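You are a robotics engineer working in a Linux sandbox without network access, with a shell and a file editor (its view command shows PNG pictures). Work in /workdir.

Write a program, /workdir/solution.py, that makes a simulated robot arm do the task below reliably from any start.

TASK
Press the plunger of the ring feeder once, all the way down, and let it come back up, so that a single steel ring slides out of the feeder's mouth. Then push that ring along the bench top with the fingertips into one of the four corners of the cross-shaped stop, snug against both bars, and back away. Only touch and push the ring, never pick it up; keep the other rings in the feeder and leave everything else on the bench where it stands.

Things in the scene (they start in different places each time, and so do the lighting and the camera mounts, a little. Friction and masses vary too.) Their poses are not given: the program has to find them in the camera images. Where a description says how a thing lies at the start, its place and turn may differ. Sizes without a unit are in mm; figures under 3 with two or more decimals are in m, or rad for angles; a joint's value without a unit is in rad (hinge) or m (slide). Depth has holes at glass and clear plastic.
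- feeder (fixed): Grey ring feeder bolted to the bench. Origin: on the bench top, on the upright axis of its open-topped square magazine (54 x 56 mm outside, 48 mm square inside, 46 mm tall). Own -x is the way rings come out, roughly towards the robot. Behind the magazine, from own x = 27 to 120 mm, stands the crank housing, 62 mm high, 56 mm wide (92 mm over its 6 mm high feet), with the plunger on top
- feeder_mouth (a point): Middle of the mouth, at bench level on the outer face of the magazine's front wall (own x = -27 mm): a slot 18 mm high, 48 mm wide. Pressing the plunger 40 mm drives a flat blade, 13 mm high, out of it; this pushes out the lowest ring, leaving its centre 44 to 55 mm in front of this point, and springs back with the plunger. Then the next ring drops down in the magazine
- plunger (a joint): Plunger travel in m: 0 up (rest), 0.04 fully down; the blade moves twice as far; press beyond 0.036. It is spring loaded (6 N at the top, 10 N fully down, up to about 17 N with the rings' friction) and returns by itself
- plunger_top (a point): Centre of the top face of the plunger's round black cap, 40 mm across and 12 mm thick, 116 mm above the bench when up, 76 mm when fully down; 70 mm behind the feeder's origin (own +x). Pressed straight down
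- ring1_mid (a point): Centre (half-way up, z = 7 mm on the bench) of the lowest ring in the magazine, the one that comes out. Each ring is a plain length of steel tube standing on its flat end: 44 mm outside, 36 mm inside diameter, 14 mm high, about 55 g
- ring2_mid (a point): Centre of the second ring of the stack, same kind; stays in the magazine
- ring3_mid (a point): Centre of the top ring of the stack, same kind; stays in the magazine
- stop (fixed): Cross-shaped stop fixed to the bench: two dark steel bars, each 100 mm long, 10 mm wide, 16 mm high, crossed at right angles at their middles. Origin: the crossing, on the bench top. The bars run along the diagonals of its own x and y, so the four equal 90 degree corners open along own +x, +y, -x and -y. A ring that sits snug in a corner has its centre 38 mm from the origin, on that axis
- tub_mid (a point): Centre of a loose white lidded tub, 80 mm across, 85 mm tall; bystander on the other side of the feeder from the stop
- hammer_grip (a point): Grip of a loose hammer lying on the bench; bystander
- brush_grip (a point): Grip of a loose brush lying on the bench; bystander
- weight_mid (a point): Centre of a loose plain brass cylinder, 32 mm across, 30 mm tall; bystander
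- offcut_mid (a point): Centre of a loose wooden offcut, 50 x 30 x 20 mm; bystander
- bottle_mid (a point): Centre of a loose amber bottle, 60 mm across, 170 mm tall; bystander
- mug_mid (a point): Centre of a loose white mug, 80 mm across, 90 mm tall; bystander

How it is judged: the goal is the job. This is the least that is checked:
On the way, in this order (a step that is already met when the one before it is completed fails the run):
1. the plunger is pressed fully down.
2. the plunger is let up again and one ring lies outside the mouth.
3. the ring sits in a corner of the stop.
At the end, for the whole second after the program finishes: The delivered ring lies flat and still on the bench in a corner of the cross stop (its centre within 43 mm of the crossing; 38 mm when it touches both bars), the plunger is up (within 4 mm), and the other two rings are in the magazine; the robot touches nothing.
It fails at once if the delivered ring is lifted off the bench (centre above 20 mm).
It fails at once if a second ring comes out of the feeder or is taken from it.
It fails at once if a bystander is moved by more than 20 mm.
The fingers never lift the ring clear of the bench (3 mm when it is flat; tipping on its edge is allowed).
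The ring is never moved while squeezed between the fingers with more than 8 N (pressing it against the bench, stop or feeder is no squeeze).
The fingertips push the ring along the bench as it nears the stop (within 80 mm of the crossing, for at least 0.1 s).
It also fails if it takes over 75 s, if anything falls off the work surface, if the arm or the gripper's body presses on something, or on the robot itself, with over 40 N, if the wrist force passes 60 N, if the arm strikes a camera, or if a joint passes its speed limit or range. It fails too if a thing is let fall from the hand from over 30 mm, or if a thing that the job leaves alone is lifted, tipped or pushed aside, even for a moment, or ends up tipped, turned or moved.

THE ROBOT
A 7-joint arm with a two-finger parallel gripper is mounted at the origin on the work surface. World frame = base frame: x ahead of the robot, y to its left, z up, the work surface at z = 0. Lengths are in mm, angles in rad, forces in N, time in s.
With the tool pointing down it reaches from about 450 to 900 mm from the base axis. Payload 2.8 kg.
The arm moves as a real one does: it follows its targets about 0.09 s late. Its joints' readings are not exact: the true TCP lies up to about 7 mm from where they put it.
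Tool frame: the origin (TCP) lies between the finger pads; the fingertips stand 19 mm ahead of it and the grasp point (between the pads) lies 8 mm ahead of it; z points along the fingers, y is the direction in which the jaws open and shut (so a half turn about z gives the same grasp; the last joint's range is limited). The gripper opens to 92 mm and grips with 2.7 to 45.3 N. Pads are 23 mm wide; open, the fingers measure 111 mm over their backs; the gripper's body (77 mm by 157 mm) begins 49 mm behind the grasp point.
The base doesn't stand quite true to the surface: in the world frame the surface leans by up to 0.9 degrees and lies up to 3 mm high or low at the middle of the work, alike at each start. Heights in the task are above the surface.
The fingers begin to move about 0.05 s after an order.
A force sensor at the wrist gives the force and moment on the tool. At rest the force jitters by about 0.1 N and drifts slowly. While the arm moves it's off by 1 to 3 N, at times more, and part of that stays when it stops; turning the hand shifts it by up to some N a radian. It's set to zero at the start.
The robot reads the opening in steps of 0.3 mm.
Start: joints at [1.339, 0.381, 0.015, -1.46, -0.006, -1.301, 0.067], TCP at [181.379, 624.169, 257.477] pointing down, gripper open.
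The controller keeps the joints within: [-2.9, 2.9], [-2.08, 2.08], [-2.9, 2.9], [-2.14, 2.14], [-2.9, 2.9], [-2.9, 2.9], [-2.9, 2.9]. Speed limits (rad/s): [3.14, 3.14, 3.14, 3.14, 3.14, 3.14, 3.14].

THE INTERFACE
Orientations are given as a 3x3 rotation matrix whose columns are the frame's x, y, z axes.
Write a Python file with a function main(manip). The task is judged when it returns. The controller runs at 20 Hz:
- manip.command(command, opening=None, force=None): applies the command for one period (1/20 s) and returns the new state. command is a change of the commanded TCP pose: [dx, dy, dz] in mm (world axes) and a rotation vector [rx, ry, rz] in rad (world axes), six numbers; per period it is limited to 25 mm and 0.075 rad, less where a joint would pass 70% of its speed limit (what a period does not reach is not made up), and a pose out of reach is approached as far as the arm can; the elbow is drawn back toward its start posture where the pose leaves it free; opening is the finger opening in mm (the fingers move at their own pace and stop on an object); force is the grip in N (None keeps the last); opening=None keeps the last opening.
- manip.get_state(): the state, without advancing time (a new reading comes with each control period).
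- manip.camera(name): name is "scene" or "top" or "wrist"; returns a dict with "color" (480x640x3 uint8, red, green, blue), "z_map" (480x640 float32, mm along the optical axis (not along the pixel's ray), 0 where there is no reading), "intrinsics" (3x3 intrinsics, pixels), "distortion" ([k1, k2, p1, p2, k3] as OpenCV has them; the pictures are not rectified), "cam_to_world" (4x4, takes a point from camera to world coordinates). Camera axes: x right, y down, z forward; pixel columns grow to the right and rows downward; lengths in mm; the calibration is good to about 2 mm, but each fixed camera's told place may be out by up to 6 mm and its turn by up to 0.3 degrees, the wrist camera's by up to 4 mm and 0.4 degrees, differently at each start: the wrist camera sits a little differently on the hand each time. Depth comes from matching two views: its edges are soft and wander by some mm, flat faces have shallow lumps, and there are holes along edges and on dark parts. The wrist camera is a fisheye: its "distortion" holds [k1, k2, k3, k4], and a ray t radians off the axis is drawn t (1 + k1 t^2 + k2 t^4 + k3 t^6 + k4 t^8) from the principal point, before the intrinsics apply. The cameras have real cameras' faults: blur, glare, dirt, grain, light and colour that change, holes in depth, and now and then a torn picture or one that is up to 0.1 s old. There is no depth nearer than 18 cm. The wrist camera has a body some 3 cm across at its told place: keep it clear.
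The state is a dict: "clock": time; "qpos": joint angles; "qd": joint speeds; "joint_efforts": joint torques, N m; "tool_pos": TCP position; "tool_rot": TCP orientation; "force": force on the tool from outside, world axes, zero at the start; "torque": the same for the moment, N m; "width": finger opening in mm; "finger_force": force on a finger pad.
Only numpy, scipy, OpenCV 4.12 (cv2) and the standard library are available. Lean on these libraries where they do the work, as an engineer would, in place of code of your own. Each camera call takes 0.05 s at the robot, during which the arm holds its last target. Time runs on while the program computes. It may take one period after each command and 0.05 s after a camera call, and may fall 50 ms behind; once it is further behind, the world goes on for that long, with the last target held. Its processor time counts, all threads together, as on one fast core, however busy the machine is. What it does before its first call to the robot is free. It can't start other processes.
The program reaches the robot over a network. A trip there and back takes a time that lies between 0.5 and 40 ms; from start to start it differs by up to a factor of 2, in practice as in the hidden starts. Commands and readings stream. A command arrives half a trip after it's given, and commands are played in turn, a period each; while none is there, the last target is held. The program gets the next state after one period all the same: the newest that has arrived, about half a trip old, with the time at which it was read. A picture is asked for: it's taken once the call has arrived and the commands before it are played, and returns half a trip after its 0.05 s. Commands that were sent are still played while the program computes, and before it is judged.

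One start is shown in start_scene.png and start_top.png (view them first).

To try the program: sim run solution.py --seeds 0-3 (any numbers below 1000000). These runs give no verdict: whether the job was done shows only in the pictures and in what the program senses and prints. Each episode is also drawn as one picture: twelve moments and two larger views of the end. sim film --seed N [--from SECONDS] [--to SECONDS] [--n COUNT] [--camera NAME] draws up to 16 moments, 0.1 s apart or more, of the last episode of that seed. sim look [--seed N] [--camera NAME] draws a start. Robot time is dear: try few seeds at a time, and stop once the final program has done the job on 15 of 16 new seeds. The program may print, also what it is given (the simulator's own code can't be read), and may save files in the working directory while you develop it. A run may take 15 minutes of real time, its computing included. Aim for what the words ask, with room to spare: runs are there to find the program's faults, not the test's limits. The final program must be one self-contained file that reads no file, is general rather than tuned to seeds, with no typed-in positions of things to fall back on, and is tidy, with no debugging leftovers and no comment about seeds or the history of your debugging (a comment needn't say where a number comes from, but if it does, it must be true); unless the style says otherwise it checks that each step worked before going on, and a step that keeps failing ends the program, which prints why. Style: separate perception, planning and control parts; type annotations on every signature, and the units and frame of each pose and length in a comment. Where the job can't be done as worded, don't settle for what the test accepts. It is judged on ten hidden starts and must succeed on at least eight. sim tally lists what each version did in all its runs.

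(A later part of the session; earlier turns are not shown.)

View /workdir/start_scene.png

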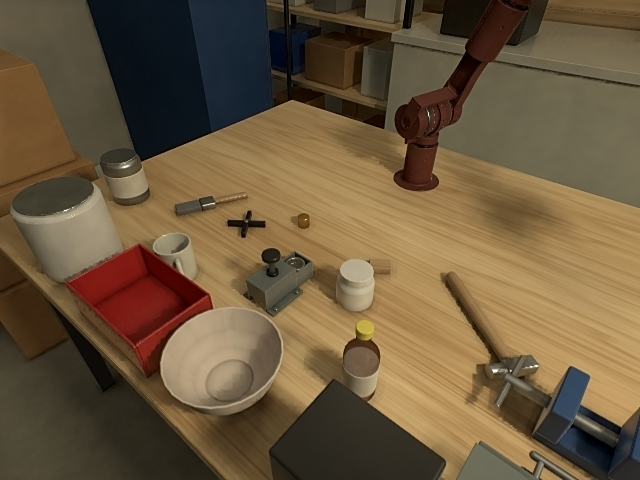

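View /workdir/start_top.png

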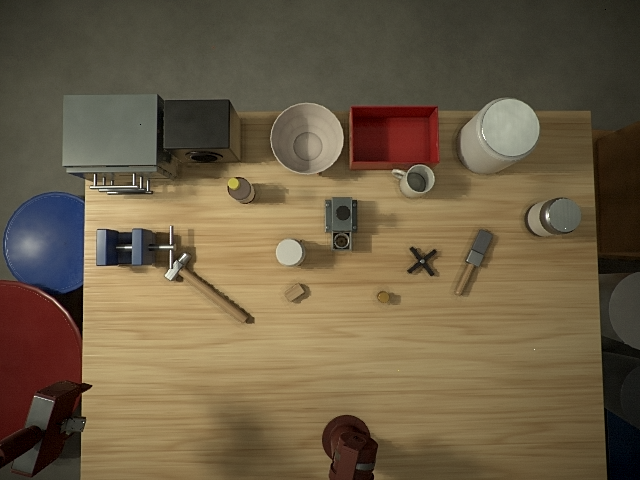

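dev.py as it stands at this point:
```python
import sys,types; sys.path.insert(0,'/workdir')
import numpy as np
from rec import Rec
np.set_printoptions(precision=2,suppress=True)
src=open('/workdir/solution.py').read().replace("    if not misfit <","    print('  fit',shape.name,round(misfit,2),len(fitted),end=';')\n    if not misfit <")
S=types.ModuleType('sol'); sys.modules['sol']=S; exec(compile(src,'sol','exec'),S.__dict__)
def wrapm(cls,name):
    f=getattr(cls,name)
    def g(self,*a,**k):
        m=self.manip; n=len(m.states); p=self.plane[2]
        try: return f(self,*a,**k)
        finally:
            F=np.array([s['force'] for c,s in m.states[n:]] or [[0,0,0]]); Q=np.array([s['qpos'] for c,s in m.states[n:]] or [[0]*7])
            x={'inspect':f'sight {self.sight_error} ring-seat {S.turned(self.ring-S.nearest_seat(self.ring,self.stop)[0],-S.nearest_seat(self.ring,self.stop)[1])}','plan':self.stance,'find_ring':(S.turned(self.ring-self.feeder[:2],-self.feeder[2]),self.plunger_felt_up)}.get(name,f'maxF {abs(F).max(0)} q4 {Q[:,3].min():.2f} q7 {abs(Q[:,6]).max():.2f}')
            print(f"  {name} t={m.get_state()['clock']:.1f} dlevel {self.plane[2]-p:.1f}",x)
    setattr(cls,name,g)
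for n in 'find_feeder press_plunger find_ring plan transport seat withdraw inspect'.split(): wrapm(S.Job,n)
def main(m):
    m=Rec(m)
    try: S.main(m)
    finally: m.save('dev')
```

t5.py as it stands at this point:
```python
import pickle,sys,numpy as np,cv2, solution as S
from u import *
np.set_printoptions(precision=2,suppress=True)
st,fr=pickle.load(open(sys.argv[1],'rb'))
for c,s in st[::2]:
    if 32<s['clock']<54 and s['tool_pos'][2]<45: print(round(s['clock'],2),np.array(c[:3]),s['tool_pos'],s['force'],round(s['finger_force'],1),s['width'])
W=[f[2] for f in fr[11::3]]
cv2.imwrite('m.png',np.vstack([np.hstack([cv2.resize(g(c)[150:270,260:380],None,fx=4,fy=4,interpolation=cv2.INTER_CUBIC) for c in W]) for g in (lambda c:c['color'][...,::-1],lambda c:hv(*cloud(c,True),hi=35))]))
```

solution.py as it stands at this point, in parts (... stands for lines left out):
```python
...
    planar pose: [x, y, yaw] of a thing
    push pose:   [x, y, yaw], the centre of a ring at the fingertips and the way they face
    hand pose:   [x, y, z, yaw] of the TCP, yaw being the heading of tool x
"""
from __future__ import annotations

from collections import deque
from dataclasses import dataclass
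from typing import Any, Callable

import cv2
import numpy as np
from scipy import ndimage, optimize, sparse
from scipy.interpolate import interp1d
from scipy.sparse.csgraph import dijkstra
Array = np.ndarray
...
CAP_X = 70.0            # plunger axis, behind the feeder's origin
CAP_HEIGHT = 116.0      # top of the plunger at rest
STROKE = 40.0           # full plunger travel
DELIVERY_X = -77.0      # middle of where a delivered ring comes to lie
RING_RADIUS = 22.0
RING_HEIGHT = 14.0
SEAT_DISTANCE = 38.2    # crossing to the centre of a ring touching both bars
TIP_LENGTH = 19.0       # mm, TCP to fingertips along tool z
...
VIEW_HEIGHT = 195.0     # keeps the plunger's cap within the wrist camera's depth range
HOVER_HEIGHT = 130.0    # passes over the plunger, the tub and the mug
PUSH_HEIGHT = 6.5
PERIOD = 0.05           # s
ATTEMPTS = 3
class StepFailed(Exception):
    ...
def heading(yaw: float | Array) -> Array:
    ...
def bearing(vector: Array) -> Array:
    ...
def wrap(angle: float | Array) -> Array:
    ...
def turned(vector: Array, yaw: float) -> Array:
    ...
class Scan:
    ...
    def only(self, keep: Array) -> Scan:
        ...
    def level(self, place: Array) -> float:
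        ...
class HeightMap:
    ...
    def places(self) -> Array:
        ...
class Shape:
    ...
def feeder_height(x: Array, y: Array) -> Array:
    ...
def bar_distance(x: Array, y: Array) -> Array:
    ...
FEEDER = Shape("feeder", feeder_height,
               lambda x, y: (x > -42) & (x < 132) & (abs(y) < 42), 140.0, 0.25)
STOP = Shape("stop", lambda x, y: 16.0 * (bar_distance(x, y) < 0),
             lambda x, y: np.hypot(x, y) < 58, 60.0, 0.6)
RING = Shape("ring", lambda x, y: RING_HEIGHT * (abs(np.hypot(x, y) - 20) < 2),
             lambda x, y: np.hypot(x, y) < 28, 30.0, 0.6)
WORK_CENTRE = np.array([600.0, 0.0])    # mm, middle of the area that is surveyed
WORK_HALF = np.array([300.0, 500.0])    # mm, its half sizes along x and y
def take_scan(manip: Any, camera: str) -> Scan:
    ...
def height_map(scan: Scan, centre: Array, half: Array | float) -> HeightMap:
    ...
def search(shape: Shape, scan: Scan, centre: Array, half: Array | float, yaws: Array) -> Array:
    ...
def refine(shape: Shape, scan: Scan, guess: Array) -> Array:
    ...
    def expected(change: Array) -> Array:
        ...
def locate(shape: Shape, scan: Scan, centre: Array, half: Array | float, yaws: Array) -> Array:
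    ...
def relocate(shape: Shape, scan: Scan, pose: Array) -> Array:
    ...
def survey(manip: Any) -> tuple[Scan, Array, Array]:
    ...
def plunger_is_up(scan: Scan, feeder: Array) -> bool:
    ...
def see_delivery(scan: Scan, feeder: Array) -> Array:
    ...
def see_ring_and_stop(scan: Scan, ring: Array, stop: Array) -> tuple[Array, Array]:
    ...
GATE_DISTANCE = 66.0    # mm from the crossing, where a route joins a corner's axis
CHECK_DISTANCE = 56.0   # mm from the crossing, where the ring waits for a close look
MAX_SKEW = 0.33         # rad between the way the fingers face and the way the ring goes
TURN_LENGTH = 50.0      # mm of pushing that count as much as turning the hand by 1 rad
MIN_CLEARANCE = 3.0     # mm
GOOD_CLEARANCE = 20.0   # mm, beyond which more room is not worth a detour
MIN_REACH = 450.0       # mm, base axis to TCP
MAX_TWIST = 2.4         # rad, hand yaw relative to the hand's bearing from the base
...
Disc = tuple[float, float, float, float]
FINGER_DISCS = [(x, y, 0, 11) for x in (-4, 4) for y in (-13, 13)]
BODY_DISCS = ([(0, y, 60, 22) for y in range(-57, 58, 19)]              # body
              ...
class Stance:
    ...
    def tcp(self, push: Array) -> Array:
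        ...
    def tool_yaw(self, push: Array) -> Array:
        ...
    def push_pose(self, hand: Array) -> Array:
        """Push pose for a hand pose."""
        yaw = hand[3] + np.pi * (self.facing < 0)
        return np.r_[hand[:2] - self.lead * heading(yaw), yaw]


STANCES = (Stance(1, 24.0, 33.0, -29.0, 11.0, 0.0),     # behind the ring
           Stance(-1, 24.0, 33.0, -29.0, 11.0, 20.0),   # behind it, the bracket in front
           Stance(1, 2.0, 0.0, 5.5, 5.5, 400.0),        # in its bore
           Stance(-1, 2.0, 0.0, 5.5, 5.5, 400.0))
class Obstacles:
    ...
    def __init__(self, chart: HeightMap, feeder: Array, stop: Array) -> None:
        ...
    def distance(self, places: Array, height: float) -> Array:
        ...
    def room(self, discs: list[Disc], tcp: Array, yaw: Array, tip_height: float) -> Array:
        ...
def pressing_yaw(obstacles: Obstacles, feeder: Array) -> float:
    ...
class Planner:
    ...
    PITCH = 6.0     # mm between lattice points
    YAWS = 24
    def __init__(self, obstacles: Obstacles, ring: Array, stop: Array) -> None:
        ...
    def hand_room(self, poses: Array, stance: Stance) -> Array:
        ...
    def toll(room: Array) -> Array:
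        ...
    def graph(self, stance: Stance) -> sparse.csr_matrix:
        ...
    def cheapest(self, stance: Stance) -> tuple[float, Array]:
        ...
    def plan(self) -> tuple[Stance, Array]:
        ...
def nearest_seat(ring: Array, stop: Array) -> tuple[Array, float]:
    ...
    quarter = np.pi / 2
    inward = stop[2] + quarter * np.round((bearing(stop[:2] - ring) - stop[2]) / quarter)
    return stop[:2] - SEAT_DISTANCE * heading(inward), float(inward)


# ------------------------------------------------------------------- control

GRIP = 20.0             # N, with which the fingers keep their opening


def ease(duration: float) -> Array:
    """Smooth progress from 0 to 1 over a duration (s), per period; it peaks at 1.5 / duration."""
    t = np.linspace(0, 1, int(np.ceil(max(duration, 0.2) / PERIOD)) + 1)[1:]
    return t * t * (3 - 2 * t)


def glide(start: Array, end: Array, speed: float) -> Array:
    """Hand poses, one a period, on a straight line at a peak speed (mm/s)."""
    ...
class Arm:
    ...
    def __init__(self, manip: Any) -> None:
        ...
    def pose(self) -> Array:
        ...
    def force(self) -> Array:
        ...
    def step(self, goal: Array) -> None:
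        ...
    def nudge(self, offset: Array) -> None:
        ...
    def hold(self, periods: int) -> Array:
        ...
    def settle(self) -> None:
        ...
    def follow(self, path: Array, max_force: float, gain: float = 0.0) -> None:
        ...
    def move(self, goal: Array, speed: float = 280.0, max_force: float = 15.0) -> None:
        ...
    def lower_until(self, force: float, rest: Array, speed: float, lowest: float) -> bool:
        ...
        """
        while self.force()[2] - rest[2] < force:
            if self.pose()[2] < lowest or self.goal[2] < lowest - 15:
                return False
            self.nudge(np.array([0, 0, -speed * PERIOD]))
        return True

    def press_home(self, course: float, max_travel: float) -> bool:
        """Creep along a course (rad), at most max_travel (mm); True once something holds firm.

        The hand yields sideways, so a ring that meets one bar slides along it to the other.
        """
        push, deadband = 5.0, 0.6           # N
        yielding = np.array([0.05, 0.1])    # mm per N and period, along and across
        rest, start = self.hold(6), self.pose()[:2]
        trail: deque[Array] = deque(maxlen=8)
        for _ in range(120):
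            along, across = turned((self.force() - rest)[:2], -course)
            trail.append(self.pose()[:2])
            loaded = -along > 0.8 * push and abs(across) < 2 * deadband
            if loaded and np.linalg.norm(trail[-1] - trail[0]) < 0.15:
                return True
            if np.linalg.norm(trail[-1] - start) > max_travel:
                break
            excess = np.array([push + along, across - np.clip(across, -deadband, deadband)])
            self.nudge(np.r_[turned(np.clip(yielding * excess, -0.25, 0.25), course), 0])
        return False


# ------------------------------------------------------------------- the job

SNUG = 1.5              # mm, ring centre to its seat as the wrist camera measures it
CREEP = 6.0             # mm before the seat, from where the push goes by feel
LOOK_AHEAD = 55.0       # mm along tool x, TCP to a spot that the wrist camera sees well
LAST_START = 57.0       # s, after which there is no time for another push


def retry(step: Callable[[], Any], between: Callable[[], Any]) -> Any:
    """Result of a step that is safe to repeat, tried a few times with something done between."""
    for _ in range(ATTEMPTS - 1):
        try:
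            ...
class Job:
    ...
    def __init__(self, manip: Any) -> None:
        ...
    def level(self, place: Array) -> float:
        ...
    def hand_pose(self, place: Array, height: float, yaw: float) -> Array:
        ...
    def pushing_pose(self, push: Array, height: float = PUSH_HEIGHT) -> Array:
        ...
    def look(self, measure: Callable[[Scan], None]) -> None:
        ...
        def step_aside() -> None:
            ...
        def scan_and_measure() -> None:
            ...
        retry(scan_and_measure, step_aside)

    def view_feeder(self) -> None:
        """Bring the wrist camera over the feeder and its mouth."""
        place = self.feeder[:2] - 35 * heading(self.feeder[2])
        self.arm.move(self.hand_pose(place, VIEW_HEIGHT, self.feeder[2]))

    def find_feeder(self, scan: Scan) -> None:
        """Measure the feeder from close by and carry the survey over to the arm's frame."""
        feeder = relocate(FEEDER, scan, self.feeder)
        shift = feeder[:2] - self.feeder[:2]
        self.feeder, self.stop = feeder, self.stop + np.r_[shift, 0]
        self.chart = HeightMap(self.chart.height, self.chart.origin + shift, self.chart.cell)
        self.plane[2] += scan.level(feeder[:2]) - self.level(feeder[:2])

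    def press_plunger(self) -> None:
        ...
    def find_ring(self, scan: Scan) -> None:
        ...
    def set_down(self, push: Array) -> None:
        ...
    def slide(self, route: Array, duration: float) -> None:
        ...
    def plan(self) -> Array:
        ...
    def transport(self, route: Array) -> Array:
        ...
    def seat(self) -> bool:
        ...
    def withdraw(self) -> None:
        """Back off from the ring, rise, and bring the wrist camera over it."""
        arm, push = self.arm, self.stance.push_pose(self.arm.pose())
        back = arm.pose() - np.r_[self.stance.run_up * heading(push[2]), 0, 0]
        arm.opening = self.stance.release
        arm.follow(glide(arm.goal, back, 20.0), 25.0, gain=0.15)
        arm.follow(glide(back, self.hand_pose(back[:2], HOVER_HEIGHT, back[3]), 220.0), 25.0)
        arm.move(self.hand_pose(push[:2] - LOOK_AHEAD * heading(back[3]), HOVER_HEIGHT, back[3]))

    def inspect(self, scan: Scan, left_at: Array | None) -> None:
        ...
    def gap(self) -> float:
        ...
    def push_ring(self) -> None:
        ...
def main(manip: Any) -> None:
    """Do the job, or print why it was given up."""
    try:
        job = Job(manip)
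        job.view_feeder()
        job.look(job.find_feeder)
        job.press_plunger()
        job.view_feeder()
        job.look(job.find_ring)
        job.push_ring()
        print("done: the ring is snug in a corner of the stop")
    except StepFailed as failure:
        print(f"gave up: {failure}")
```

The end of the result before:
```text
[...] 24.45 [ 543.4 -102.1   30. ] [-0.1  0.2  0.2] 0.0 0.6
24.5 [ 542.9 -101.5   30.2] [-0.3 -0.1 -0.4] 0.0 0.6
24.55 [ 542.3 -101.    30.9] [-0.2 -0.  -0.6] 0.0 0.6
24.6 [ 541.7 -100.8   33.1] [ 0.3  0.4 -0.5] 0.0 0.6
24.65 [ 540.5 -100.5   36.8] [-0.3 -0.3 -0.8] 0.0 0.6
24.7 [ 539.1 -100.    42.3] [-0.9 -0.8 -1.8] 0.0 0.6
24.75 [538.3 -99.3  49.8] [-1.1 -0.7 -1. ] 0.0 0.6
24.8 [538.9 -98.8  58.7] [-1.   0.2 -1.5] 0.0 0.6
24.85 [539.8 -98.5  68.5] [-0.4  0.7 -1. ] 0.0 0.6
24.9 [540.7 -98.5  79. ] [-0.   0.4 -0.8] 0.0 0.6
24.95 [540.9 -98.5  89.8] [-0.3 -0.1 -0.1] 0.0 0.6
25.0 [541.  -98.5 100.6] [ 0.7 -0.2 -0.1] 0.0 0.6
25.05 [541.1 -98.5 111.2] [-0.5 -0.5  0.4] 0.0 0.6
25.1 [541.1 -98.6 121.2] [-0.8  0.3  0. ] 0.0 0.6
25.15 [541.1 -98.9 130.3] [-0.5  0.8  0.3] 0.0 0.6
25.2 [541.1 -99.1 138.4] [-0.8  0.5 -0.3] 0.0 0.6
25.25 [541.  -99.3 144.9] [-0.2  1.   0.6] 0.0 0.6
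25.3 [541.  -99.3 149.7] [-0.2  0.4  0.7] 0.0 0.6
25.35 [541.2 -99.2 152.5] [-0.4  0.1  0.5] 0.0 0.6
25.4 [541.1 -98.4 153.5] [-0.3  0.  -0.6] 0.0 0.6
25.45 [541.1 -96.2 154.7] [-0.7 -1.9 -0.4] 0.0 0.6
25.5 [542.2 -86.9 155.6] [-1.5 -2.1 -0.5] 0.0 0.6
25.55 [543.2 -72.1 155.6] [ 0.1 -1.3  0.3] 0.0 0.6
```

```bash
cd /workdir; python3 - <<'E'
s=open('solution.py').read()
def rep(a,b):
    global s
    assert s.count(a)==1,(a,s.count(a))
    s=s.replace(a,b)
rep("""        shift = feeder[:2] - self.feeder[:2]
        self.feeder, self.stop = feeder, self.stop + np.r_[shift, 0]
""","""        stop = self.stop + np.r_[feeder[:2] - self.feeder[:2], 0]
        with suppress(StepFailed):      # the stop may be out of view; it gets a close look later
            stop = relocate(STOP, scan, stop)
        shift = (feeder - self.feeder + stop - self.stop)[:2] / 2
        self.feeder, self.stop = feeder, stop
""")
rep("Measure the feeder from close by and","Measure the fixed things from close by and")
rep("from dataclasses","from contextlib import suppress\nfrom dataclasses")
rep("Stance(1, 2.0, 0.0,","Stance(1, 2.0, 2.0,");rep("Stance(-1, 2.0, 0.0,","Stance(-1, 2.0, 2.0,")
s=s.replace("find_feeder","find_fixtures")
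open('solution.py','w').write(s)
E
sed -i 's/find_feeder/find_fixtures/' dev.py; sim run solution.py --seeds 200-203 | grep -v "printed"
```

```text
seed 200: ran (42.26 s, 0.67 s of it while the program computed)
  peaks (forces smoothed over 0.04 s; joint_speed as a share of its limit): {'wrist_N': 29.24, 'joint_speed': 0.39}
    plunger pressed 40.4 mm
    ring 17.8 mm from its seat
    ring 0.9 mm from its seat
    done: the ring is snug in a corner of the stop
seed 201: ran (40.89 s, 0.61 s of it while the program computed)
  peaks (forces smoothed over 0.04 s; joint_speed as a share of its limit): {'wrist_N': 30.38, 'joint_speed': 0.4}
    plunger pressed 40.4 mm
    ring 17.2 mm from its seat
    ring 0.4 mm from its seat
    done: the ring is snug in a corner of the stop
seed 202: ran (40.59 s, 0.45 s of it while the program computed)
  peaks (forces smoothed over 0.04 s; joint_speed as a share of its limit): {'wrist_N': 29.53, 'joint_speed': 0.39}
    plunger pressed 40.4 mm
    ring 16.8 mm from its seat
    ring 0.6 mm from its seat
    done: the ring is snug in a corner of the stop
seed 203: ran (42.29 s, 0.62 s of it while the program computed)
  peaks (forces smoothed over 0.04 s; joint_speed as a share of its limit): {'wrist_N': 29.35, 'joint_speed': 0.39}
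    plunger pressed 40.4 mm
    ring 20.9 mm from its seat
    ring 0.6 mm from its seat
    done: the ring is snug in a corner of the stop
seed 200 drawn, picture: /workdir/pics/film_45_200.png
seed 201 drawn, picture: /workdir/pics/film_45_201.png
seed 202 drawn, picture: /workdir/pics/film_45_202.png
seed 203 drawn, picture: /workdir/pics/film_45_203.png
4 run
```

```bash
cd /workdir; sim run solution.py --seeds 204-209 | grep -v "printed\|drawn"
```

```text
seed 204: ran (40.26 s, 0.62 s of it while the program computed)
  peaks (forces smoothed over 0.04 s; joint_speed as a share of its limit): {'wrist_N': 30.18, 'joint_speed': 0.39}
    plunger pressed 40.4 mm
    ring 18.0 mm from its seat
    ring 0.7 mm from its seat
    done: the ring is snug in a corner of the stop
seed 205: ran (43.73 s, 0.69 s of it while the program computed)
  peaks (forces smoothed over 0.04 s; joint_speed as a share of its limit): {'wrist_N': 29.47, 'joint_speed': 0.39}
    plunger pressed 40.4 mm
    ring 16.0 mm from its seat
    ring 0.7 mm from its seat
    done: the ring is snug in a corner of the stop
seed 206: ran (38.28 s, 0.64 s of it while the program computed)
  peaks (forces smoothed over 0.04 s; joint_speed as a share of its limit): {'wrist_N': 28.75, 'joint_speed': 0.39}
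    plunger pressed 40.4 mm
    ring 19.3 mm from its seat
    ring 0.9 mm from its seat
    done: the ring is snug in a corner of the stop
seed 207: ran (43.72 s, 0.62 s of it while the program computed)
  peaks (forces smoothed over 0.04 s; joint_speed as a share of its limit): {'wrist_N': 28.18, 'joint_speed': 0.38}
    plunger pressed 40.4 mm
    ring 14.9 mm from its seat
    ring 0.8 mm from its seat
    done: the ring is snug in a corner of the stop
seed 208: ran (63.83 s, 0.6 s of it while the program computed)
  peaks (forces smoothed over 0.04 s; joint_speed as a share of its limit): {'wrist_N': 28.89, 'joint_speed': 0.39}
    plunger pressed 40.4 mm
    ring 20.9 mm from its seat
    ring 2.6 mm from its seat
    ring 2.0 mm from its seat
    ring 2.9 mm from its seat
    gave up: the ring is not both felt and seen snug (2.9 mm off)
seed 209: ran (44.0 s, 0.57 s of it while the program computed)
  peaks (forces smoothed over 0.04 s; joint_speed as a share of its limit): {'wrist_N': 30.55, 'joint_speed': 0.41}
    plunger pressed 40.4 mm
    ring 19.3 mm from its seat
    ring 1.2 mm from its seat
    done: the ring is snug in a corner of the stop
6 run
```

```bash
cd /workdir; sim run dev.py --seeds 208 | tee o.txt; f=$(grep -o '/workdir/data/dev.*pkl' o.txt); sed -i "s/if 32<s\['clock'\]<54 and s\['tool_pos'\]\[2\]<45/if 33<s['clock']<52 and s['tool_pos'][2]<42/" t5.py; python3 t5.py $f
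```

View /workdir/m.png

```text
seed 208: ran (51.55 s, 1.02 s of it while the program computed)
  peaks (forces smoothed over 0.04 s; joint_speed as a share of its limit): {'wrist_N': 28.18, 'joint_speed': 0.39}
  printed:
      fit feeder 0.03 1774;  fit stop 0.11 1308;  fit feeder 0.02 2681;  fit stop 0.11 1571;  find_fixtures t=5.7 dlevel 5.4 maxF [0 0 0] q4 0.00 q7 0.00
    plunger pressed 40.4 mm
      press_plunger t=14.3 dlevel -2.7 maxF [11.13  2.37 26.48] q4 -1.74 q7 0.04
      fit ring 0.25 433;  find_ring t=15.8 dlevel 0.0 (array([-75.47,   5.95]), np.True_)
      plan t=16.0 dlevel 0.0 Stance(facing=1, opening=24.0, release=33.0, lead=-29.0, run_up=11.0, surcharge=0.0)
      transport t=24.4 dlevel 0.0 maxF [0.86 1.14 1.62] q4 -2.02 q7 1.60
      withdraw t=27.0 dlevel 0.0 maxF [0.89 1.09 1.06] q4 -2.01 q7 1.38
      fit stop 0.13 3448;  fit ring 0.13 791;  fit stop 0.06 3181;  inspect t=27.4 dlevel -0.4 sight [-2.09  2.14] ring-seat [-20.82  -2.64]
    ring 21.0 mm from its seat
      seat t=36.1 dlevel 0.0 maxF [2.44 6.44 3.92] q4 -2.01 q7 1.38
      withdraw t=38.7 dlevel 0.0 maxF [2.51 6.69 2.81] q4 -2.01 q7 1.34
      fit stop 0.19 3440;  fit ring 0.12 692;  fit stop 0.04 2881;  inspect t=39.1 dlevel 0.0 sight [-2.09  2.14] ring-seat [-2.34  1.28]
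    ring 2.7 mm from its seat
      seat t=47.2 dlevel 0.0 maxF [1.78 5.59 1.44] q4 -2.01 q7 1.33
      withdraw t=49.8 dlevel 0.0 maxF [1.79 5.47 2.64] q4 -2.01 q7 1.33
      fit stop 0.22 3408;  fit ring 0.12 670;  fit stop 0.04 2835;  inspect t=50.2 dlevel -0.1 sight [-2.09  2.14] ring-seat [-0.76  0.18]
    ring 0.8 mm from its seat
    done: the ring is snug in a corner of the stop
    saved /workdir/data/dev_18295_18755.pkl
seed 208 drawn, picture: /workdir/pics/film_52_208.png
1 run
33.03 [0. 0. 0.] [505.76  69.97  31.21] [ 0.48 -0.09  0.72] 0.1 23.895
33.13 [0.02 0.24 0.  ] [505.78  70.19  31.2 ] [ 0.29 -0.3   0.53] 0.1 23.895
33.23 [0.02 0.24 0.  ] [505.83  70.67  31.19] [ 0.35 -0.34  0.24] 0.1 23.895
33.33 [0.02 0.23 0.  ] [505.89  71.18  31.19] [ 0.43 -0.3   0.18] 0.1 23.895
33.43 [0.02 0.23 0.  ] [505.95  71.62  31.2 ] [ 0.18 -0.36  0.24] 0.1 23.895
33.53 [0.02 0.24 0.  ] [505.97  71.89  31.2 ] [ 0.33 -0.38  0.16] 0.1 23.895
33.63 [0.02 0.22 0.  ] [505.97  72.23  31.22] [ 0.04 -0.21  0.04] 0.1 23.895
33.73 [0.02 0.25 0.  ] [505.97  72.62  31.22] [ 0.35 -0.18  0.13] 0.1 23.895
33.83 [0.02 0.24 0.  ] [505.99  73.05  31.23] [-0.25 -0.06  0.37] 0.1 23.895
33.93 [0.01 0.23 0.  ] [506.01  73.51  31.23] [ 0.1  -0.45 -0.2 ] 0.1 23.895
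34.03 [0.02 0.24 0.  ] [506.04  73.97  31.23] [-0.02 -0.45  0.45] 0.1 23.895
34.13 [0.02 0.25 0.  ] [506.07  74.42  31.24] [ 0.05 -0.38  0.23] 0.1 23.895
34.23 [0.02 0.23 0.  ] [506.02  74.82  31.25] [ 0.09 -0.39  0.43] 0.2 23.895
34.33 [0.02 0.21 0.  ] [505.72  75.16  31.25] [ 0.27 -0.52  0.5 ] 0.2 23.895
34.43 [0.02 0.23 0.  ] [505.55  75.42  31.26] [ 0.24 -0.47  0.43] 0.3 23.895
34.53 [0.02 0.23 0.  ] [505.56  75.37  31.24] [ 0.46 -0.37  0.47] 0.2 23.895
34.63 [0.02 0.23 0.  ] [505.56  75.36  31.25] [ 0.21 -0.35  0.24] 0.2 23.895
34.73 [0.02 0.23 0.  ] [505.7   75.42  31.18] [-0.21 -0.46  0.67] 0.4 23.895
34.83 [0.   0.17 0.  ] [505.7   75.59  31.17] [-0.35 -1.9   1.33] 1.0 23.895
34.93 [-0.04  0.16  0.  ] [505.79  75.68  31.18] [-1.43 -2.35  1.51] 1.2 23.895
35.03 [-0.08  0.15  0.  ] [505.76  75.7   31.2 ] [-1.38 -2.13  1.35] 1.4 23.895
35.13 [-0.12  0.13  0.  ] [505.75  75.68  31.23] [-1.58 -2.43  0.91] 1.5 23.895
35.23 [-0.09  0.12  0.  ] [505.72  75.76  31.25] [-1.76 -3.51  0.7 ] 1.9 23.895
35.33 [-0.13  0.05  0.  ] [505.69  75.87  31.24] [-1.99 -4.56  1.27] 2.4 23.895
35.43 [-0.15 -0.02  0.  ] [505.67  75.95  31.23] [-2.26 -5.52  1.28] 2.8 23.895
35.53 [-0.18 -0.01  0.  ] [505.68  75.97  31.23] [-2.43 -5.76  1.41] 3.0 23.895
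35.63 [-0.18 -0.05  0.  ] [505.69  75.99  31.23] [-2.33 -6.09  1.6 ] 3.2 23.895
35.73 [-0.18 -0.06  0.  ] [505.67  76.01  31.19] [-2.16 -6.26  2.28] 3.2 23.895
35.83 [-0.16 -0.06  0.  ] [505.66  76.01  31.15] [-2.21 -6.44  3.59] 3.2 23.895
35.93 [-0.15 -0.07  0.  ] [505.64  76.02  31.14] [-1.84 -6.43  3.52] 3.2 23.895
36.03 [-0.1  -0.07  0.  ] [505.6   76.03  31.15] [-1.28 -6.26  2.89] 3.1 23.895
36.13 [ 0.01 -0.09 -0.  ] [505.55  76.04  31.16] [-1.21 -6.69  2.81] 3.1 23.895
36.23 [-0.35 -0.2   0.01] [505.6   79.06  31.07] [-0.41 -3.46  1.27] 1.4 31.565
36.33 [-0.22 -0.79  0.02] [505.08  79.5   31.02] [ 0.73 -2.69  0.81] 1.3 32.745000000000005
36.43 [-0.16 -1.14  0.03] [504.81  79.43  31.26] [ 2.51 -2.06  0.3 ] 1.5 33.04
36.53 [-0.05 -1.41 -0.04] [503.8   78.17  31.48] [ 1.3  -1.64  0.39] 1.1 33.04
36.63 [ 0.27 -1.37 -0.01] [501.8   75.64  30.98] [0.12 0.34 0.8 ] 0.0 33.04
36.73 [ 0.51 -1.23  0.05] [500.93  73.32  30.89] [-0.71  0.21  0.42] 0.0 33.04
36.83 [ 0.56 -1.13  0.03] [501.57  70.34  30.96] [ 0.28 -0.48 -0.44] 0.0 33.04
36.93 [ 0.46 -0.6   0.02] [502.    66.37  31.36] [-0.31 -0.    0.01] 0.0 33.04
37.03 [ 0.35 -0.1  -0.09] [503.39  64.01  31.92] [ 0.15  0.02 -0.28] 0.0 33.04
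37.13 [ 0.06  0.27 -0.11] [505.28  63.19  31.79] [0.07 0.13 0.04] 0.0 33.04
37.23 [0.  0.  3.5] [505.62  63.06  31.99] [-0.02  0.28  0.03] 0.0 33.04
37.33 [0.   0.   7.12] [504.6   62.51  36.77] [-0.14  0.34  0.03] 0.0 33.04
41.7 [ 0.    0.   -1.17] [503.01  63.74  40.69] [ 0.07 -0.23  0.18] 0.0 23.895
41.8 [ 0.    0.   -1.17] [502.95  63.82  38.27] [-0.16 -0.31  0.7 ] 0.0 23.895
41.9 [ 0.    0.   -1.04] [502.91  63.9   35.87] [0.07 0.18 0.57] 0.0 23.895
42.0 [ 0.    0.   -0.78] [502.89  63.98  33.76] [-0.1  -0.08  0.43] 0.0 23.895
42.1 [ 0.    0.   -0.38] [502.86  64.08  32.18] [0.4  0.38 0.19] 0.0 23.895
42.2 [0. 0. 0.] [502.82  64.19  31.37] [0.48 0.09 0.5 ] 0.0 23.895
42.3 [0. 0. 0.] [502.86  64.24  31.25] [0.52 0.13 0.48] 0.0 23.895
42.4 [ 0.08 -0.36 -0.  ] [502.87  64.25  31.24] [0.33 0.4  0.52] 0.0 23.895
42.5 [ 0.07 -0.32  0.  ] [502.9   63.84  31.22] [0.18 0.33 0.33] 0.0 23.895
42.6 [ 0.07 -0.19  0.03] [502.9   63.31  31.06] [ 0.05 -0.    0.16] 0.0 23.895
42.7 [0. 0. 0.] [502.92  62.92  30.98] [0.11 0.19 0.31] 0.0 23.895
42.8 [0. 0. 0.] [502.92  62.77  30.96] [ 0.42  0.14 -0.03] 0.0 23.895
42.9 [0. 0. 0.] [502.93  62.73  30.96] [0.42 0.03 0.17] 0.0 23.895
43.0 [0.02 0.24 0.  ] [502.93  62.51  30.98] [0.07 0.08 0.1 ] 0.0 23.895
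43.1 [0.02 0.24 0.  ] [502.94  62.36  30.99] [0.1  0.12 0.4 ] 0.0 23.895
43.2 [0.02 0.25 0.  ] [502.85  62.31  30.92] [-0.33  0.18  0.26] 0.0 23.895
43.3 [0.02 0.24 0.  ] [502.75  62.46  30.83] [0.22 0.22 0.24] 0.0 23.895
43.4 [0.02 0.25 0.  ] [502.85  62.99  30.88] [ 0.18 -0.08  0.18] 0.0 23.895
43.5 [0.02 0.24 0.  ] [503.15  63.7   31.06] [-0.   -0.12 -0.04] 0.0 23.895
43.6 [0.02 0.23 0.  ] [503.34  64.38  31.17] [-0.13 -0.35  0.06] 0.0 23.895
43.7 [0.02 0.23 0.  ] [503.45  64.97  31.24] [ 0.41 -0.21  0.25] 0.0 23.895
43.8 [0.02 0.24 0.  ] [503.53  65.49  31.28] [ 0.19 -0.15  0.36] 0.0 23.895
43.9 [0.02 0.23 0.  ] [503.59  65.97  31.31] [ 0.2  -0.24  0.11] 0.0 23.895
44.0 [0.02 0.23 0.  ] [503.66  66.33  31.33] [ 0.27 -0.3   0.22] 0.0 23.895
44.1 [0.02 0.24 0.  ] [503.72  66.69  31.35] [ 0.19 -0.28  0.24] 0.0 23.895
44.2 [0.02 0.24 0.  ] [503.76  67.11  31.36] [ 0.21 -0.06  0.21] 0.0 23.895
44.3 [0.02 0.22 0.  ] [503.8   67.82  31.33] [ 0.11 -0.2   0.28] 0.0 23.895
44.4 [0.02 0.24 0.  ] [503.84  68.43  31.32] [ 0.07 -0.03  0.49] 0.0 23.895
44.5 [0.02 0.25 0.  ] [503.87  68.99  31.32] [ 0.11 -0.15  0.45] 0.0 23.895
44.6 [0.02 0.25 0.  ] [503.91  69.52  31.31] [ 0.18 -0.05  0.18] 0.0 23.895
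44.7 [0.02 0.24 0.  ] [503.95  70.03  31.31] [0.11 0.11 0.08] 0.0 23.895
44.8 [0.02 0.23 0.  ] [503.98  70.53  31.31] [ 0.43 -0.11  0.13] 0.0 23.895
44.9 [0.02 0.24 0.  ] [504.02  71.02  31.3 ] [ 0.16 -0.06 -0.03] 0.0 23.895
45.0 [0.02 0.23 0.  ] [504.06  71.51  31.3 ] [-0.02 -0.33  0.39] 0.0 23.895
45.1 [0.02 0.23 0.  ] [504.09  71.98  31.31] [ 0.21 -0.49  0.29] 0.0 23.895
45.2 [0.02 0.22 0.  ] [504.13  72.43  31.3 ] [ 0.22 -0.29  0.06] 0.0 23.895
45.3 [0.02 0.25 0.  ] [504.16  72.88  31.3 ] [ 0.25 -0.32  0.15] 0.0 23.895
45.4 [0.02 0.23 0.  ] [504.2   73.35  31.31] [ 0.43 -0.15  0.42] 0.0 23.895
45.5 [0.02 0.22 0.  ] [504.22  73.72  31.3 ] [ 0.26 -0.52  0.47] 0.1 23.895
45.6 [0.02 0.22 0.  ] [504.26  74.11  31.31] [ 0.1  -0.51  0.38] 0.1 23.895
45.7 [0.02 0.22 0.  ] [504.3   74.54  31.31] [ 0.13 -0.54  0.5 ] 0.1 23.895
45.8 [0.02 0.22 0.  ] [504.42  74.9   31.33] [-0.01 -0.42  0.16] 0.2 23.895
45.9 [0.02 0.21 0.  ] [504.5   75.    31.32] [ 0.18 -0.51  0.04] 0.2 23.895
46.0 [0.02 0.21 0.  ] [504.55  75.01  31.31] [ 0.26 -0.73  0.03] 0.2 23.895
46.1 [0.02 0.22 0.  ] [504.64  75.11  31.31] [-0.04 -0.62  0.01] 0.2 23.895
46.2 [0.01 0.19 0.  ] [504.81  75.5   31.37] [ 1.   -1.41 -0.1 ] 0.7 23.895
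46.3 [0.03 0.16 0.  ] [505.06  75.73  31.49] [ 1.18 -1.44 -0.06] 0.8 23.895
46.4 [0.04 0.16 0.  ] [505.23  75.93  31.54] [ 1.27 -1.81 -0.08] 1.1 23.895
46.5 [0.09 0.12 0.  ] [505.35  76.12  31.61] [ 1.78 -2.43  0.08] 1.2 23.895
46.6 [0.09 0.13 0.  ] [505.3   76.1   31.59] [ 1.47 -2.36  0.13] 1.2 23.895
46.7 [0.08 0.13 0.  ] [505.33  76.15  31.57] [ 1.51 -2.08  0.05] 1.2 23.895
46.8 [0.09 0.1  0.  ] [505.59  76.53  31.6 ] [ 1.58 -3.74  0.27] 2.0 23.895
46.9 [0.11 0.04 0.  ] [505.6   76.6   31.52] [ 1.56 -4.72  0.63] 2.4 23.895
47.0 [ 0.09 -0.02  0.  ] [505.62  76.64  31.46] [ 1.57 -5.22  0.8 ] 2.6 23.895
47.1 [ 0.09 -0.02  0.  ] [505.65  76.64  31.4 ] [ 1.03 -5.24  0.83] 2.6 23.895
47.2 [ 0.07 -0.04  0.  ] [505.67  76.64  31.36] [ 1.11 -5.51  0.69] 2.6 23.895
47.3 [ 0.    0.18 -0.01] [503.96  77.06  31.3 ] [-1.79 -4.13  2.64] 1.5 28.615000000000002
47.4 [ 0.17 -0.44  0.01] [504.73  80.02  31.13] [ 0.55 -2.53  0.92] 1.3 32.45
47.5 [ 0.08 -0.98  0.03] [504.91  80.41  31.07] [-0.18 -2.14  1.23] 0.9 33.04
47.6 [ 0.03 -1.34  0.04] [505.12  80.38  30.95] [-0.51 -1.61  1.41] 1.0 33.04
47.7 [-0.02 -1.58  0.07] [505.62  79.19  30.96] [-0.08  0.17  0.56] 0.1 33.04
47.8 [-0.13 -1.65  0.05] [506.47  76.64  31.04] [-0.02 -0.18  0.43] 0.0 33.04
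47.9 [-0.38 -1.19  0.03] [508.12  71.58  31.26] [ 0.48 -0.04  0.21] 0.0 33.04
48.0 [-0.49 -0.65  0.02] [507.32  67.49  31.08] [0.16 0.09 0.18] 0.0 33.04
48.1 [-0.27 -0.18  0.04] [505.77  64.84  31.17] [ 0.23 -0.25  0.31] 0.0 33.04
48.2 [-0.07  0.17  0.01] [504.82  63.72  31.46] [ 0.36 -0.01  0.38] 0.0 33.04
48.3 [0.04 0.37 1.2 ] [504.37  63.5   31.76] [0.22 0.12 0.08] 0.0 33.04
48.4 [0.   0.   5.45] [503.22  63.21  34.44] [ 0.23  0.3  -0.57] 0.0 33.04
```

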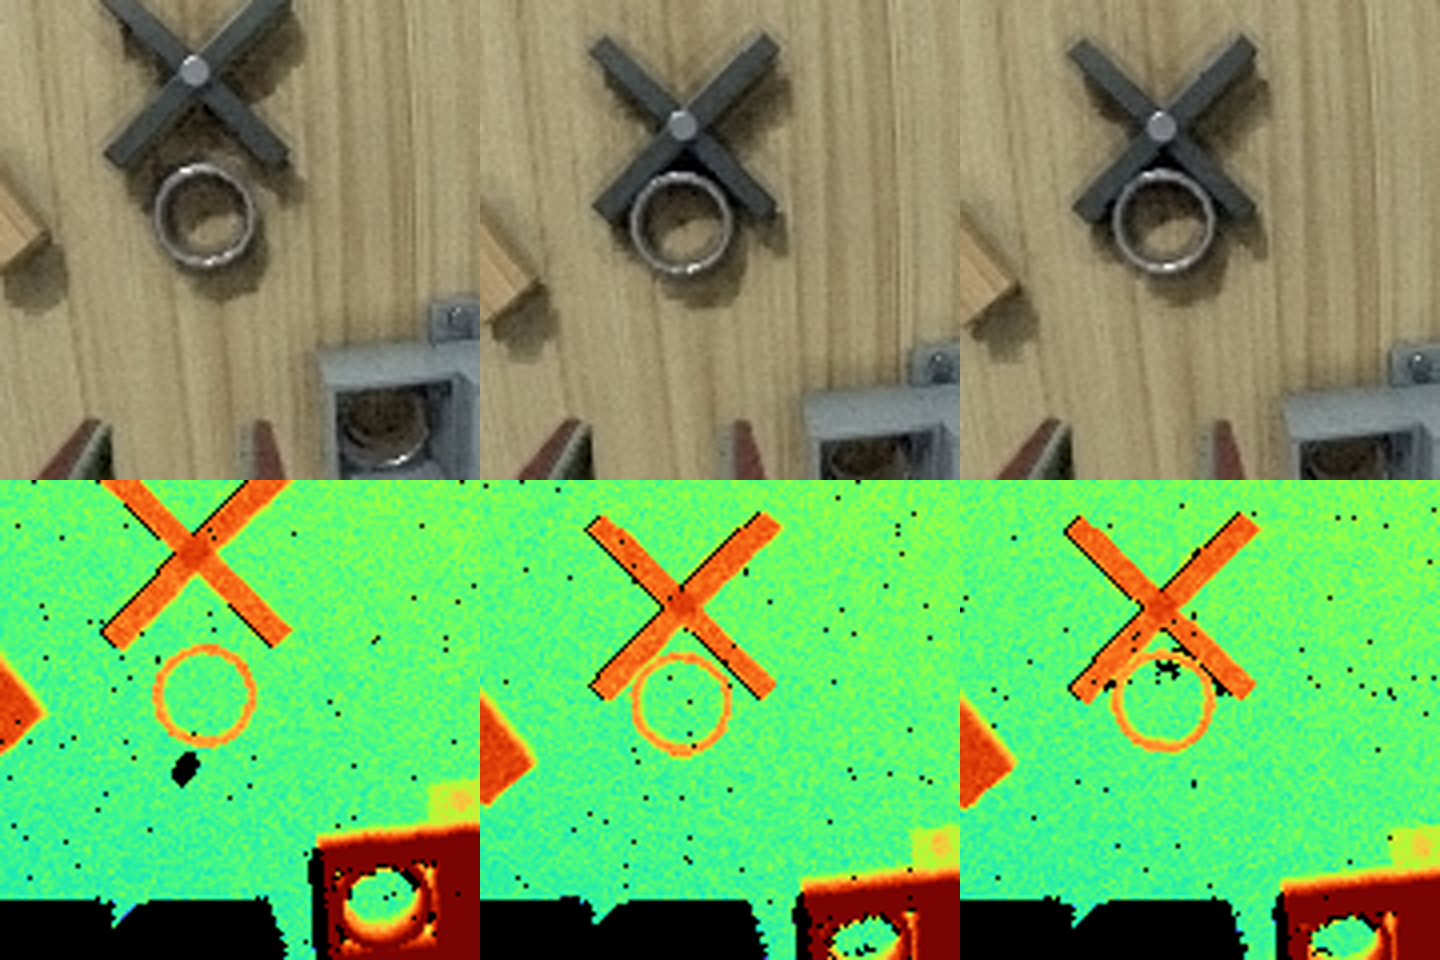

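```bash
cd /workdir; python3 - <<'E'
s=open('solution.py').read()
def rep(a,b):
    global s
    assert s.count(a)==1,(a,s.count(a))
    s=s.replace(a,b)
i=s.index("    def press_home"); j=s.index("# ------------------------------------------------------------------- the job")
s=s[:i]+'''    def bear(self, course: float, push: float, rest: Array) -> Array:
        """One period of seeking a push (N) along a course (rad) and no load across it.

        Returns the force (N) over the rest reading that the hand bears, along and left of it.
        """
        load = turned((rest - self.force())[:2], -course)
        lack = np.array([push - load[0], np.clip(load[1], -SIDE_PLAY, SIDE_PLAY) - load[1]])
        self.nudge(np.r_[turned(np.clip(YIELDING * lack, -0.25, 0.25), course), 0])
        return load

    def press_home(self, course: float, max_travel: float) -> bool:
        """Creep along a course (rad), at most max_travel (mm); True if something held firm.

        The hand yields sideways, so a ring that meets one bar slides along it to the other.
        It ends unloaded, or the arm would spring forward when the fingers open.
        """
        rest, start = self.hold(6), self.pose()[:2]
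        trail: deque[Array] = deque(maxlen=8)
        firm = False
        for _ in range(110):
            along, across = self.bear(course, HOME_FORCE, rest)
            trail.append(self.pose()[:2])
            firm = bool(along > 0.8 * HOME_FORCE and abs(across) < 2 * SIDE_PLAY
                        and np.linalg.norm(trail[-1] - trail[0]) < 0.15)
            if firm or np.linalg.norm(trail[-1] - start) > max_travel:
                break
        for _ in range(40):
            if self.bear(course, -2.0, rest)[0] < 1.0:
                break
        return firm


'''+s[j:]
rep("""keep their opening
""","""keep their opening
HOME_FORCE = 5.0        # N, with which the ring is pressed into the corner
SIDE_PLAY = 0.6         # N of sideways load that is put down to sensor drift
YIELDING = np.array([0.05, 0.1])    # mm per N and period, along and across a push
""")
rep("""        arm.opening = self.stance.release
        arm.follow(glide(arm.goal, back, 20.0), 25.0, gain=0.15)
""","""        arm.opening = self.stance.release
        arm.hold(3)
        arm.follow(glide(arm.goal, back, 25.0), 25.0)
""")
rep("LAST_START = 57.0","LAST_START = 56.0")
open('solution.py','w').write(s)
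E
sim run dev.py --seeds 208,105,209,21 | grep -v "drawn\|printed"| tee o.txt | grep "^seed\|seat\|withdraw\|done\|gave"; python3 - <<'E'
import pickle,re,numpy as np
np.set_printoptions(precision=2,suppress=True)
for f in re.findall(r'/workdir/data/dev\S*pkl',open('o.txt').read())[:2]:
    st,fr=pickle.load(open(f,'rb')); i=max(k for k in range(1,len(st)) if st[k][1]['width']>25>=st[k-1][1]['width'])
    for c,s in st[i-30:i+18:2]: print(round(s['clock'],2),np.array(c[:3]),s['tool_pos'],s['force'],round(s['finger_force'],1),round(s['width'],1))
E
```

```text
seed 208: ran (41.43 s, 0.9 s of it while the program computed)
      withdraw t=27.1 dlevel 0.0 maxF [0.85 1.11 1.06] q4 -2.01 q7 1.38
      fit stop 0.13 3433;  fit ring 0.13 792;  fit stop 0.06 3168;  inspect t=27.5 dlevel -0.4 sight [-2.08  2.14] ring-seat [-20.89  -2.55]
    ring 21.0 mm from its seat
      seat t=37.6 dlevel 0.0 maxF [2.83 6.28 3.81] q4 -2.01 q7 1.37
      withdraw t=39.7 dlevel 0.0 maxF [1.16 1.18 1.16] q4 -2.01 q7 1.34
      fit stop 0.22 3435;  fit ring 0.12 658;  fit stop 0.04 2868;  inspect t=40.1 dlevel -0.0 sight [-2.08  2.14] ring-seat [-1.12  0.89]
    ring 1.4 mm from its seat
    done: the ring is snug in a corner of the stop
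seed 105: ran (45.48 s, 0.85 s of it while the program computed)
      withdraw t=32.8 dlevel 0.0 maxF [1.4  1.67 1.13] q4 -1.93 q7 0.36
      fit stop 0.15 3353;  fit ring 0.13 771;  fit stop 0.05 3008;  inspect t=33.2 dlevel 0.4 sight [-1.92  3.34] ring-seat [-14.49  -2.93]
    ring 14.8 mm from its seat
      seat t=41.8 dlevel 0.0 maxF [5.01 2.31 4.98] q4 -1.92 q7 0.37
      withdraw t=43.8 dlevel 0.0 maxF [1.99 1.78 1.69] q4 -1.90 q7 0.36
      fit stop 0.21 3379;  fit ring 0.12 673;  fit stop 0.04 2832;  inspect t=44.2 dlevel 0.0 sight [-1.92  3.34] ring-seat [-1.24  0.37]
    ring 1.3 mm from its seat
    done: the ring is snug in a corner of the stop
seed 209: ran (44.23 s, 1.05 s of it while the program computed)
      withdraw t=31.8 dlevel 0.0 maxF [1.91 2.11 0.81] q4 -1.85 q7 1.35
      fit stop 0.13 3394;  fit ring 0.15 782;  fit stop 0.05 3127;  inspect t=32.2 dlevel -0.6 sight [-0.94 -0.61] ring-seat [-19.44   2.48]
    ring 19.6 mm from its seat
      seat t=40.2 dlevel 0.0 maxF [2.28 4.68 5.1 ] q4 -1.86 q7 1.35
      withdraw t=42.5 dlevel 0.0 maxF [1.09 1.94 1.03] q4 -1.85 q7 1.31
      fit stop 0.21 3401;  fit ring 0.15 662;  fit stop 0.04 2819;  inspect t=42.9 dlevel 0.1 sight [-0.94 -0.61] ring-seat [-0.53 -0.26]
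    ring 0.6 mm from its seat
    done: the ring is snug in a corner of the stop
seed 21: ran (43.9 s, 0.92 s of it while the program computed)
      withdraw t=31.9 dlevel 0.0 maxF [1.   1.92 1.38] q4 -1.96 q7 1.77
      fit stop 0.17 2854;  fit ring 0.12 791;  fit stop 0.07 2549;  inspect t=32.3 dlevel 0.7 sight [-0.4  -0.23] ring-seat [-16.     1.41]
    ring 16.1 mm from its seat
      seat t=40.2 dlevel 0.0 maxF [2.71 5.5  1.92] q4 -1.96 q7 1.77
      withdraw t=42.2 dlevel 0.0 maxF [0.77 2.72 0.96] q4 -1.96 q7 1.78
      fit stop 0.24 3090;  fit ring 0.12 682;  fit stop 0.05 2504;  inspect t=42.6 dlevel 0.1 sight [-0.4  -0.23] ring-seat [-0.09  0.81]
    ring 0.8 mm from its seat
    done: the ring is snug in a corner of the stop
36.17 [-0.02 -0.25  0.  ] [505.39  76.12  31.21] [-0.26 -5.63  2.23] 2.6 23.9
36.27 [-0.03 -0.25  0.  ] [505.38  76.11  31.21] [-0.18 -5.21  2.  ] 2.5 23.9
36.37 [-0.02 -0.25  0.  ] [505.37  76.09  31.21] [ 0.06 -5.01  2.  ] 2.3 23.9
36.47 [-0.02 -0.25  0.  ] [505.19  76.12  31.22] [ 0.53 -5.17  1.26] 2.3 23.9
36.57 [-0.02 -0.25  0.  ] [505.05  76.12  31.23] [ 0.95 -5.04  1.18] 2.2 23.9
36.67 [ 0.02 -0.25  0.  ] [504.96  76.1   31.22] [ 0.95 -4.37  0.63] 2.1 23.9
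36.77 [-0.02 -0.25  0.  ] [504.96  76.03  31.19] [ 0.89 -3.43  0.58] 1.8 23.9
36.87 [ 0.02 -0.25  0.  ] [504.62  75.83  31.34] [ 1.65 -2.61 -0.24] 1.5 23.9
36.97 [ 0.02 -0.21  0.  ] [503.8   75.45  31.27] [ 1.22 -1.75 -0.29] 1.2 23.9
37.07 [ 0.07 -0.2   0.  ] [503.69  75.37  31.34] [ 1.85 -1.95 -0.17] 1.3 23.9
37.17 [ 0.08 -0.2   0.  ] [503.56  75.24  31.33] [ 1.87 -2.   -0.22] 1.4 23.9
37.27 [ 0.06 -0.2   0.  ] [503.44  75.12  31.29] [ 1.8  -1.89 -0.16] 1.4 23.9
37.37 [ 0.08 -0.19  0.  ] [503.34  74.92  31.27] [ 1.62 -1.28  0.27] 1.1 23.9
37.47 [-0.01 -0.15  0.  ] [503.03  74.61  31.22] [ 1.17 -1.24 -0.11] 0.9 23.9
37.57 [-0.01 -0.14  0.  ] [502.79  74.19  31.18] [ 0.57 -0.25  0.02] 0.4 23.9
37.67 [0. 0. 0.] [502.58  73.81  31.12] [0.08 0.16 0.24] 0.0 28.6
37.77 [-0.03 -0.2  -0.  ] [502.5   74.32  31.18] [-0.23  0.28  0.39] 0.0 32.5
37.87 [-0.12 -0.83 -0.01] [502.54  73.8   31.2 ] [ 0.12  0.42 -0.28] 0.0 33.0
37.97 [-0.17 -1.15 -0.01] [502.38  71.39  31.  ] [0.15 0.51 0.45] 0.0 33.0
38.07 [-0.17 -1.15 -0.01] [502.23  68.42  30.85] [0.14 0.51 0.16] 0.0 33.0
38.17 [-0.12 -0.83 -0.01] [502.1   65.61  30.93] [ 0.53 -0.13 -0.15] 0.0 33.0
38.27 [-0.03 -0.2  -0.  ] [502.01  63.62  31.03] [ 0.19 -0.21 -0.01] 0.0 33.0
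38.37 [0.  0.  3.5] [502.01  62.94  31.86] [ 0.91  0.04 -0.04] 0.0 33.0
38.47 [0.   0.   7.12] [499.91  62.19  37.42] [ 0.46  0.24 -1.09] 0.0 33.0
40.39 [0.05 0.06 0.  ] [ 496.53 -278.34   28.56] [-3.72 -0.04  2.52] 2.4 23.9
40.49 [ 0.03 -0.    0.  ] [ 496.56 -278.26   28.58] [-3.84 -0.4   2.33] 2.4 23.9
40.59 [ 0.02 -0.    0.  ] [ 496.57 -278.26   28.57] [-4.2  -0.25  2.42] 2.6 23.9
40.69 [ 0.01 -0.    0.  ] [ 496.58 -278.26   28.57] [-4.39 -0.21  2.4 ] 2.6 23.9
40.79 [-0.25  0.03  0.  ] [ 496.58 -278.26   28.57] [-4.37 -0.35  2.63] 2.6 23.9
40.89 [-0.25  0.03  0.  ] [ 496.58 -278.26   28.57] [-4.25  0.08  2.54] 2.6 23.9
40.99 [-0.25  0.04  0.  ] [ 496.58 -278.27   28.57] [-4.65  0.02  2.71] 2.8 23.9
41.09 [-0.25  0.06  0.  ] [ 496.59 -278.28   28.56] [-4.94  0.3   2.98] 2.9 23.9
41.19 [-0.24  0.08  0.  ] [ 496.59 -278.28   28.54] [-5.01  0.57  3.25] 2.9 23.9
41.29 [-0.24  0.08  0.  ] [ 496.57 -278.28   28.47] [-4.75  0.45  4.98] 2.8 23.9
41.39 [-0.24  0.07  0.  ] [ 496.54 -278.26   28.46] [-3.99  0.09  4.76] 2.5 23.9
41.49 [-0.25  0.03  0.  ] [ 496.49 -278.22   28.46] [-3.2  -0.46  3.8 ] 2.1 23.9
41.59 [-0.24  0.02  0.  ] [ 496.37 -277.93   28.46] [-1.35 -1.62  1.5 ] 1.2 23.9
41.69 [-0.17 -0.04  0.  ] [ 495.97 -277.22   28.46] [-0.82 -1.82  0.63] 0.8 23.9
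41.79 [-0.14 -0.01  0.  ] [ 495.43 -276.05   28.49] [-0.78 -1.71  0.94] 0.8 23.9
41.89 [0. 0. 0.] [ 495.41 -275.17   28.56] [ 0.69 -0.73 -0.22] 0.0 28.6
41.99 [-0.18  0.01 -0.  ] [ 496.09 -273.81   28.67] [ 0.53 -0.96 -0.56] 0.0 32.5
42.09 [-0.75  0.06 -0.02] [ 495.63 -272.91   28.65] [ 0.79 -0.94 -0.  ] 0.0 33.0
42.19 [-1.07  0.09 -0.03] [ 494.88 -273.01   28.63] [ 0.68 -0.77 -0.15] 0.0 33.0
42.29 [-1.13  0.09 -0.03] [ 492.36 -273.25   28.65] [ 0.9  -1.22 -0.01] 0.0 33.0
42.39 [-0.94  0.08 -0.02] [ 489.27 -273.92   28.63] [ 0.67 -1.24  0.12] 0.0 33.0
42.49 [-0.5   0.04 -0.01] [ 486.8  -274.44   28.61] [ 0.52 -0.83  0.13] 0.0 33.0
42.59 [0.   0.   1.23] [ 485.43 -274.73   28.65] [ 0.91 -0.99 -0.28] 0.0 33.0
42.69 [0.   0.   5.47] [ 484.42 -274.58   31.27] [ 0.9  -1.04 -0.94] 0.0 33.0
```

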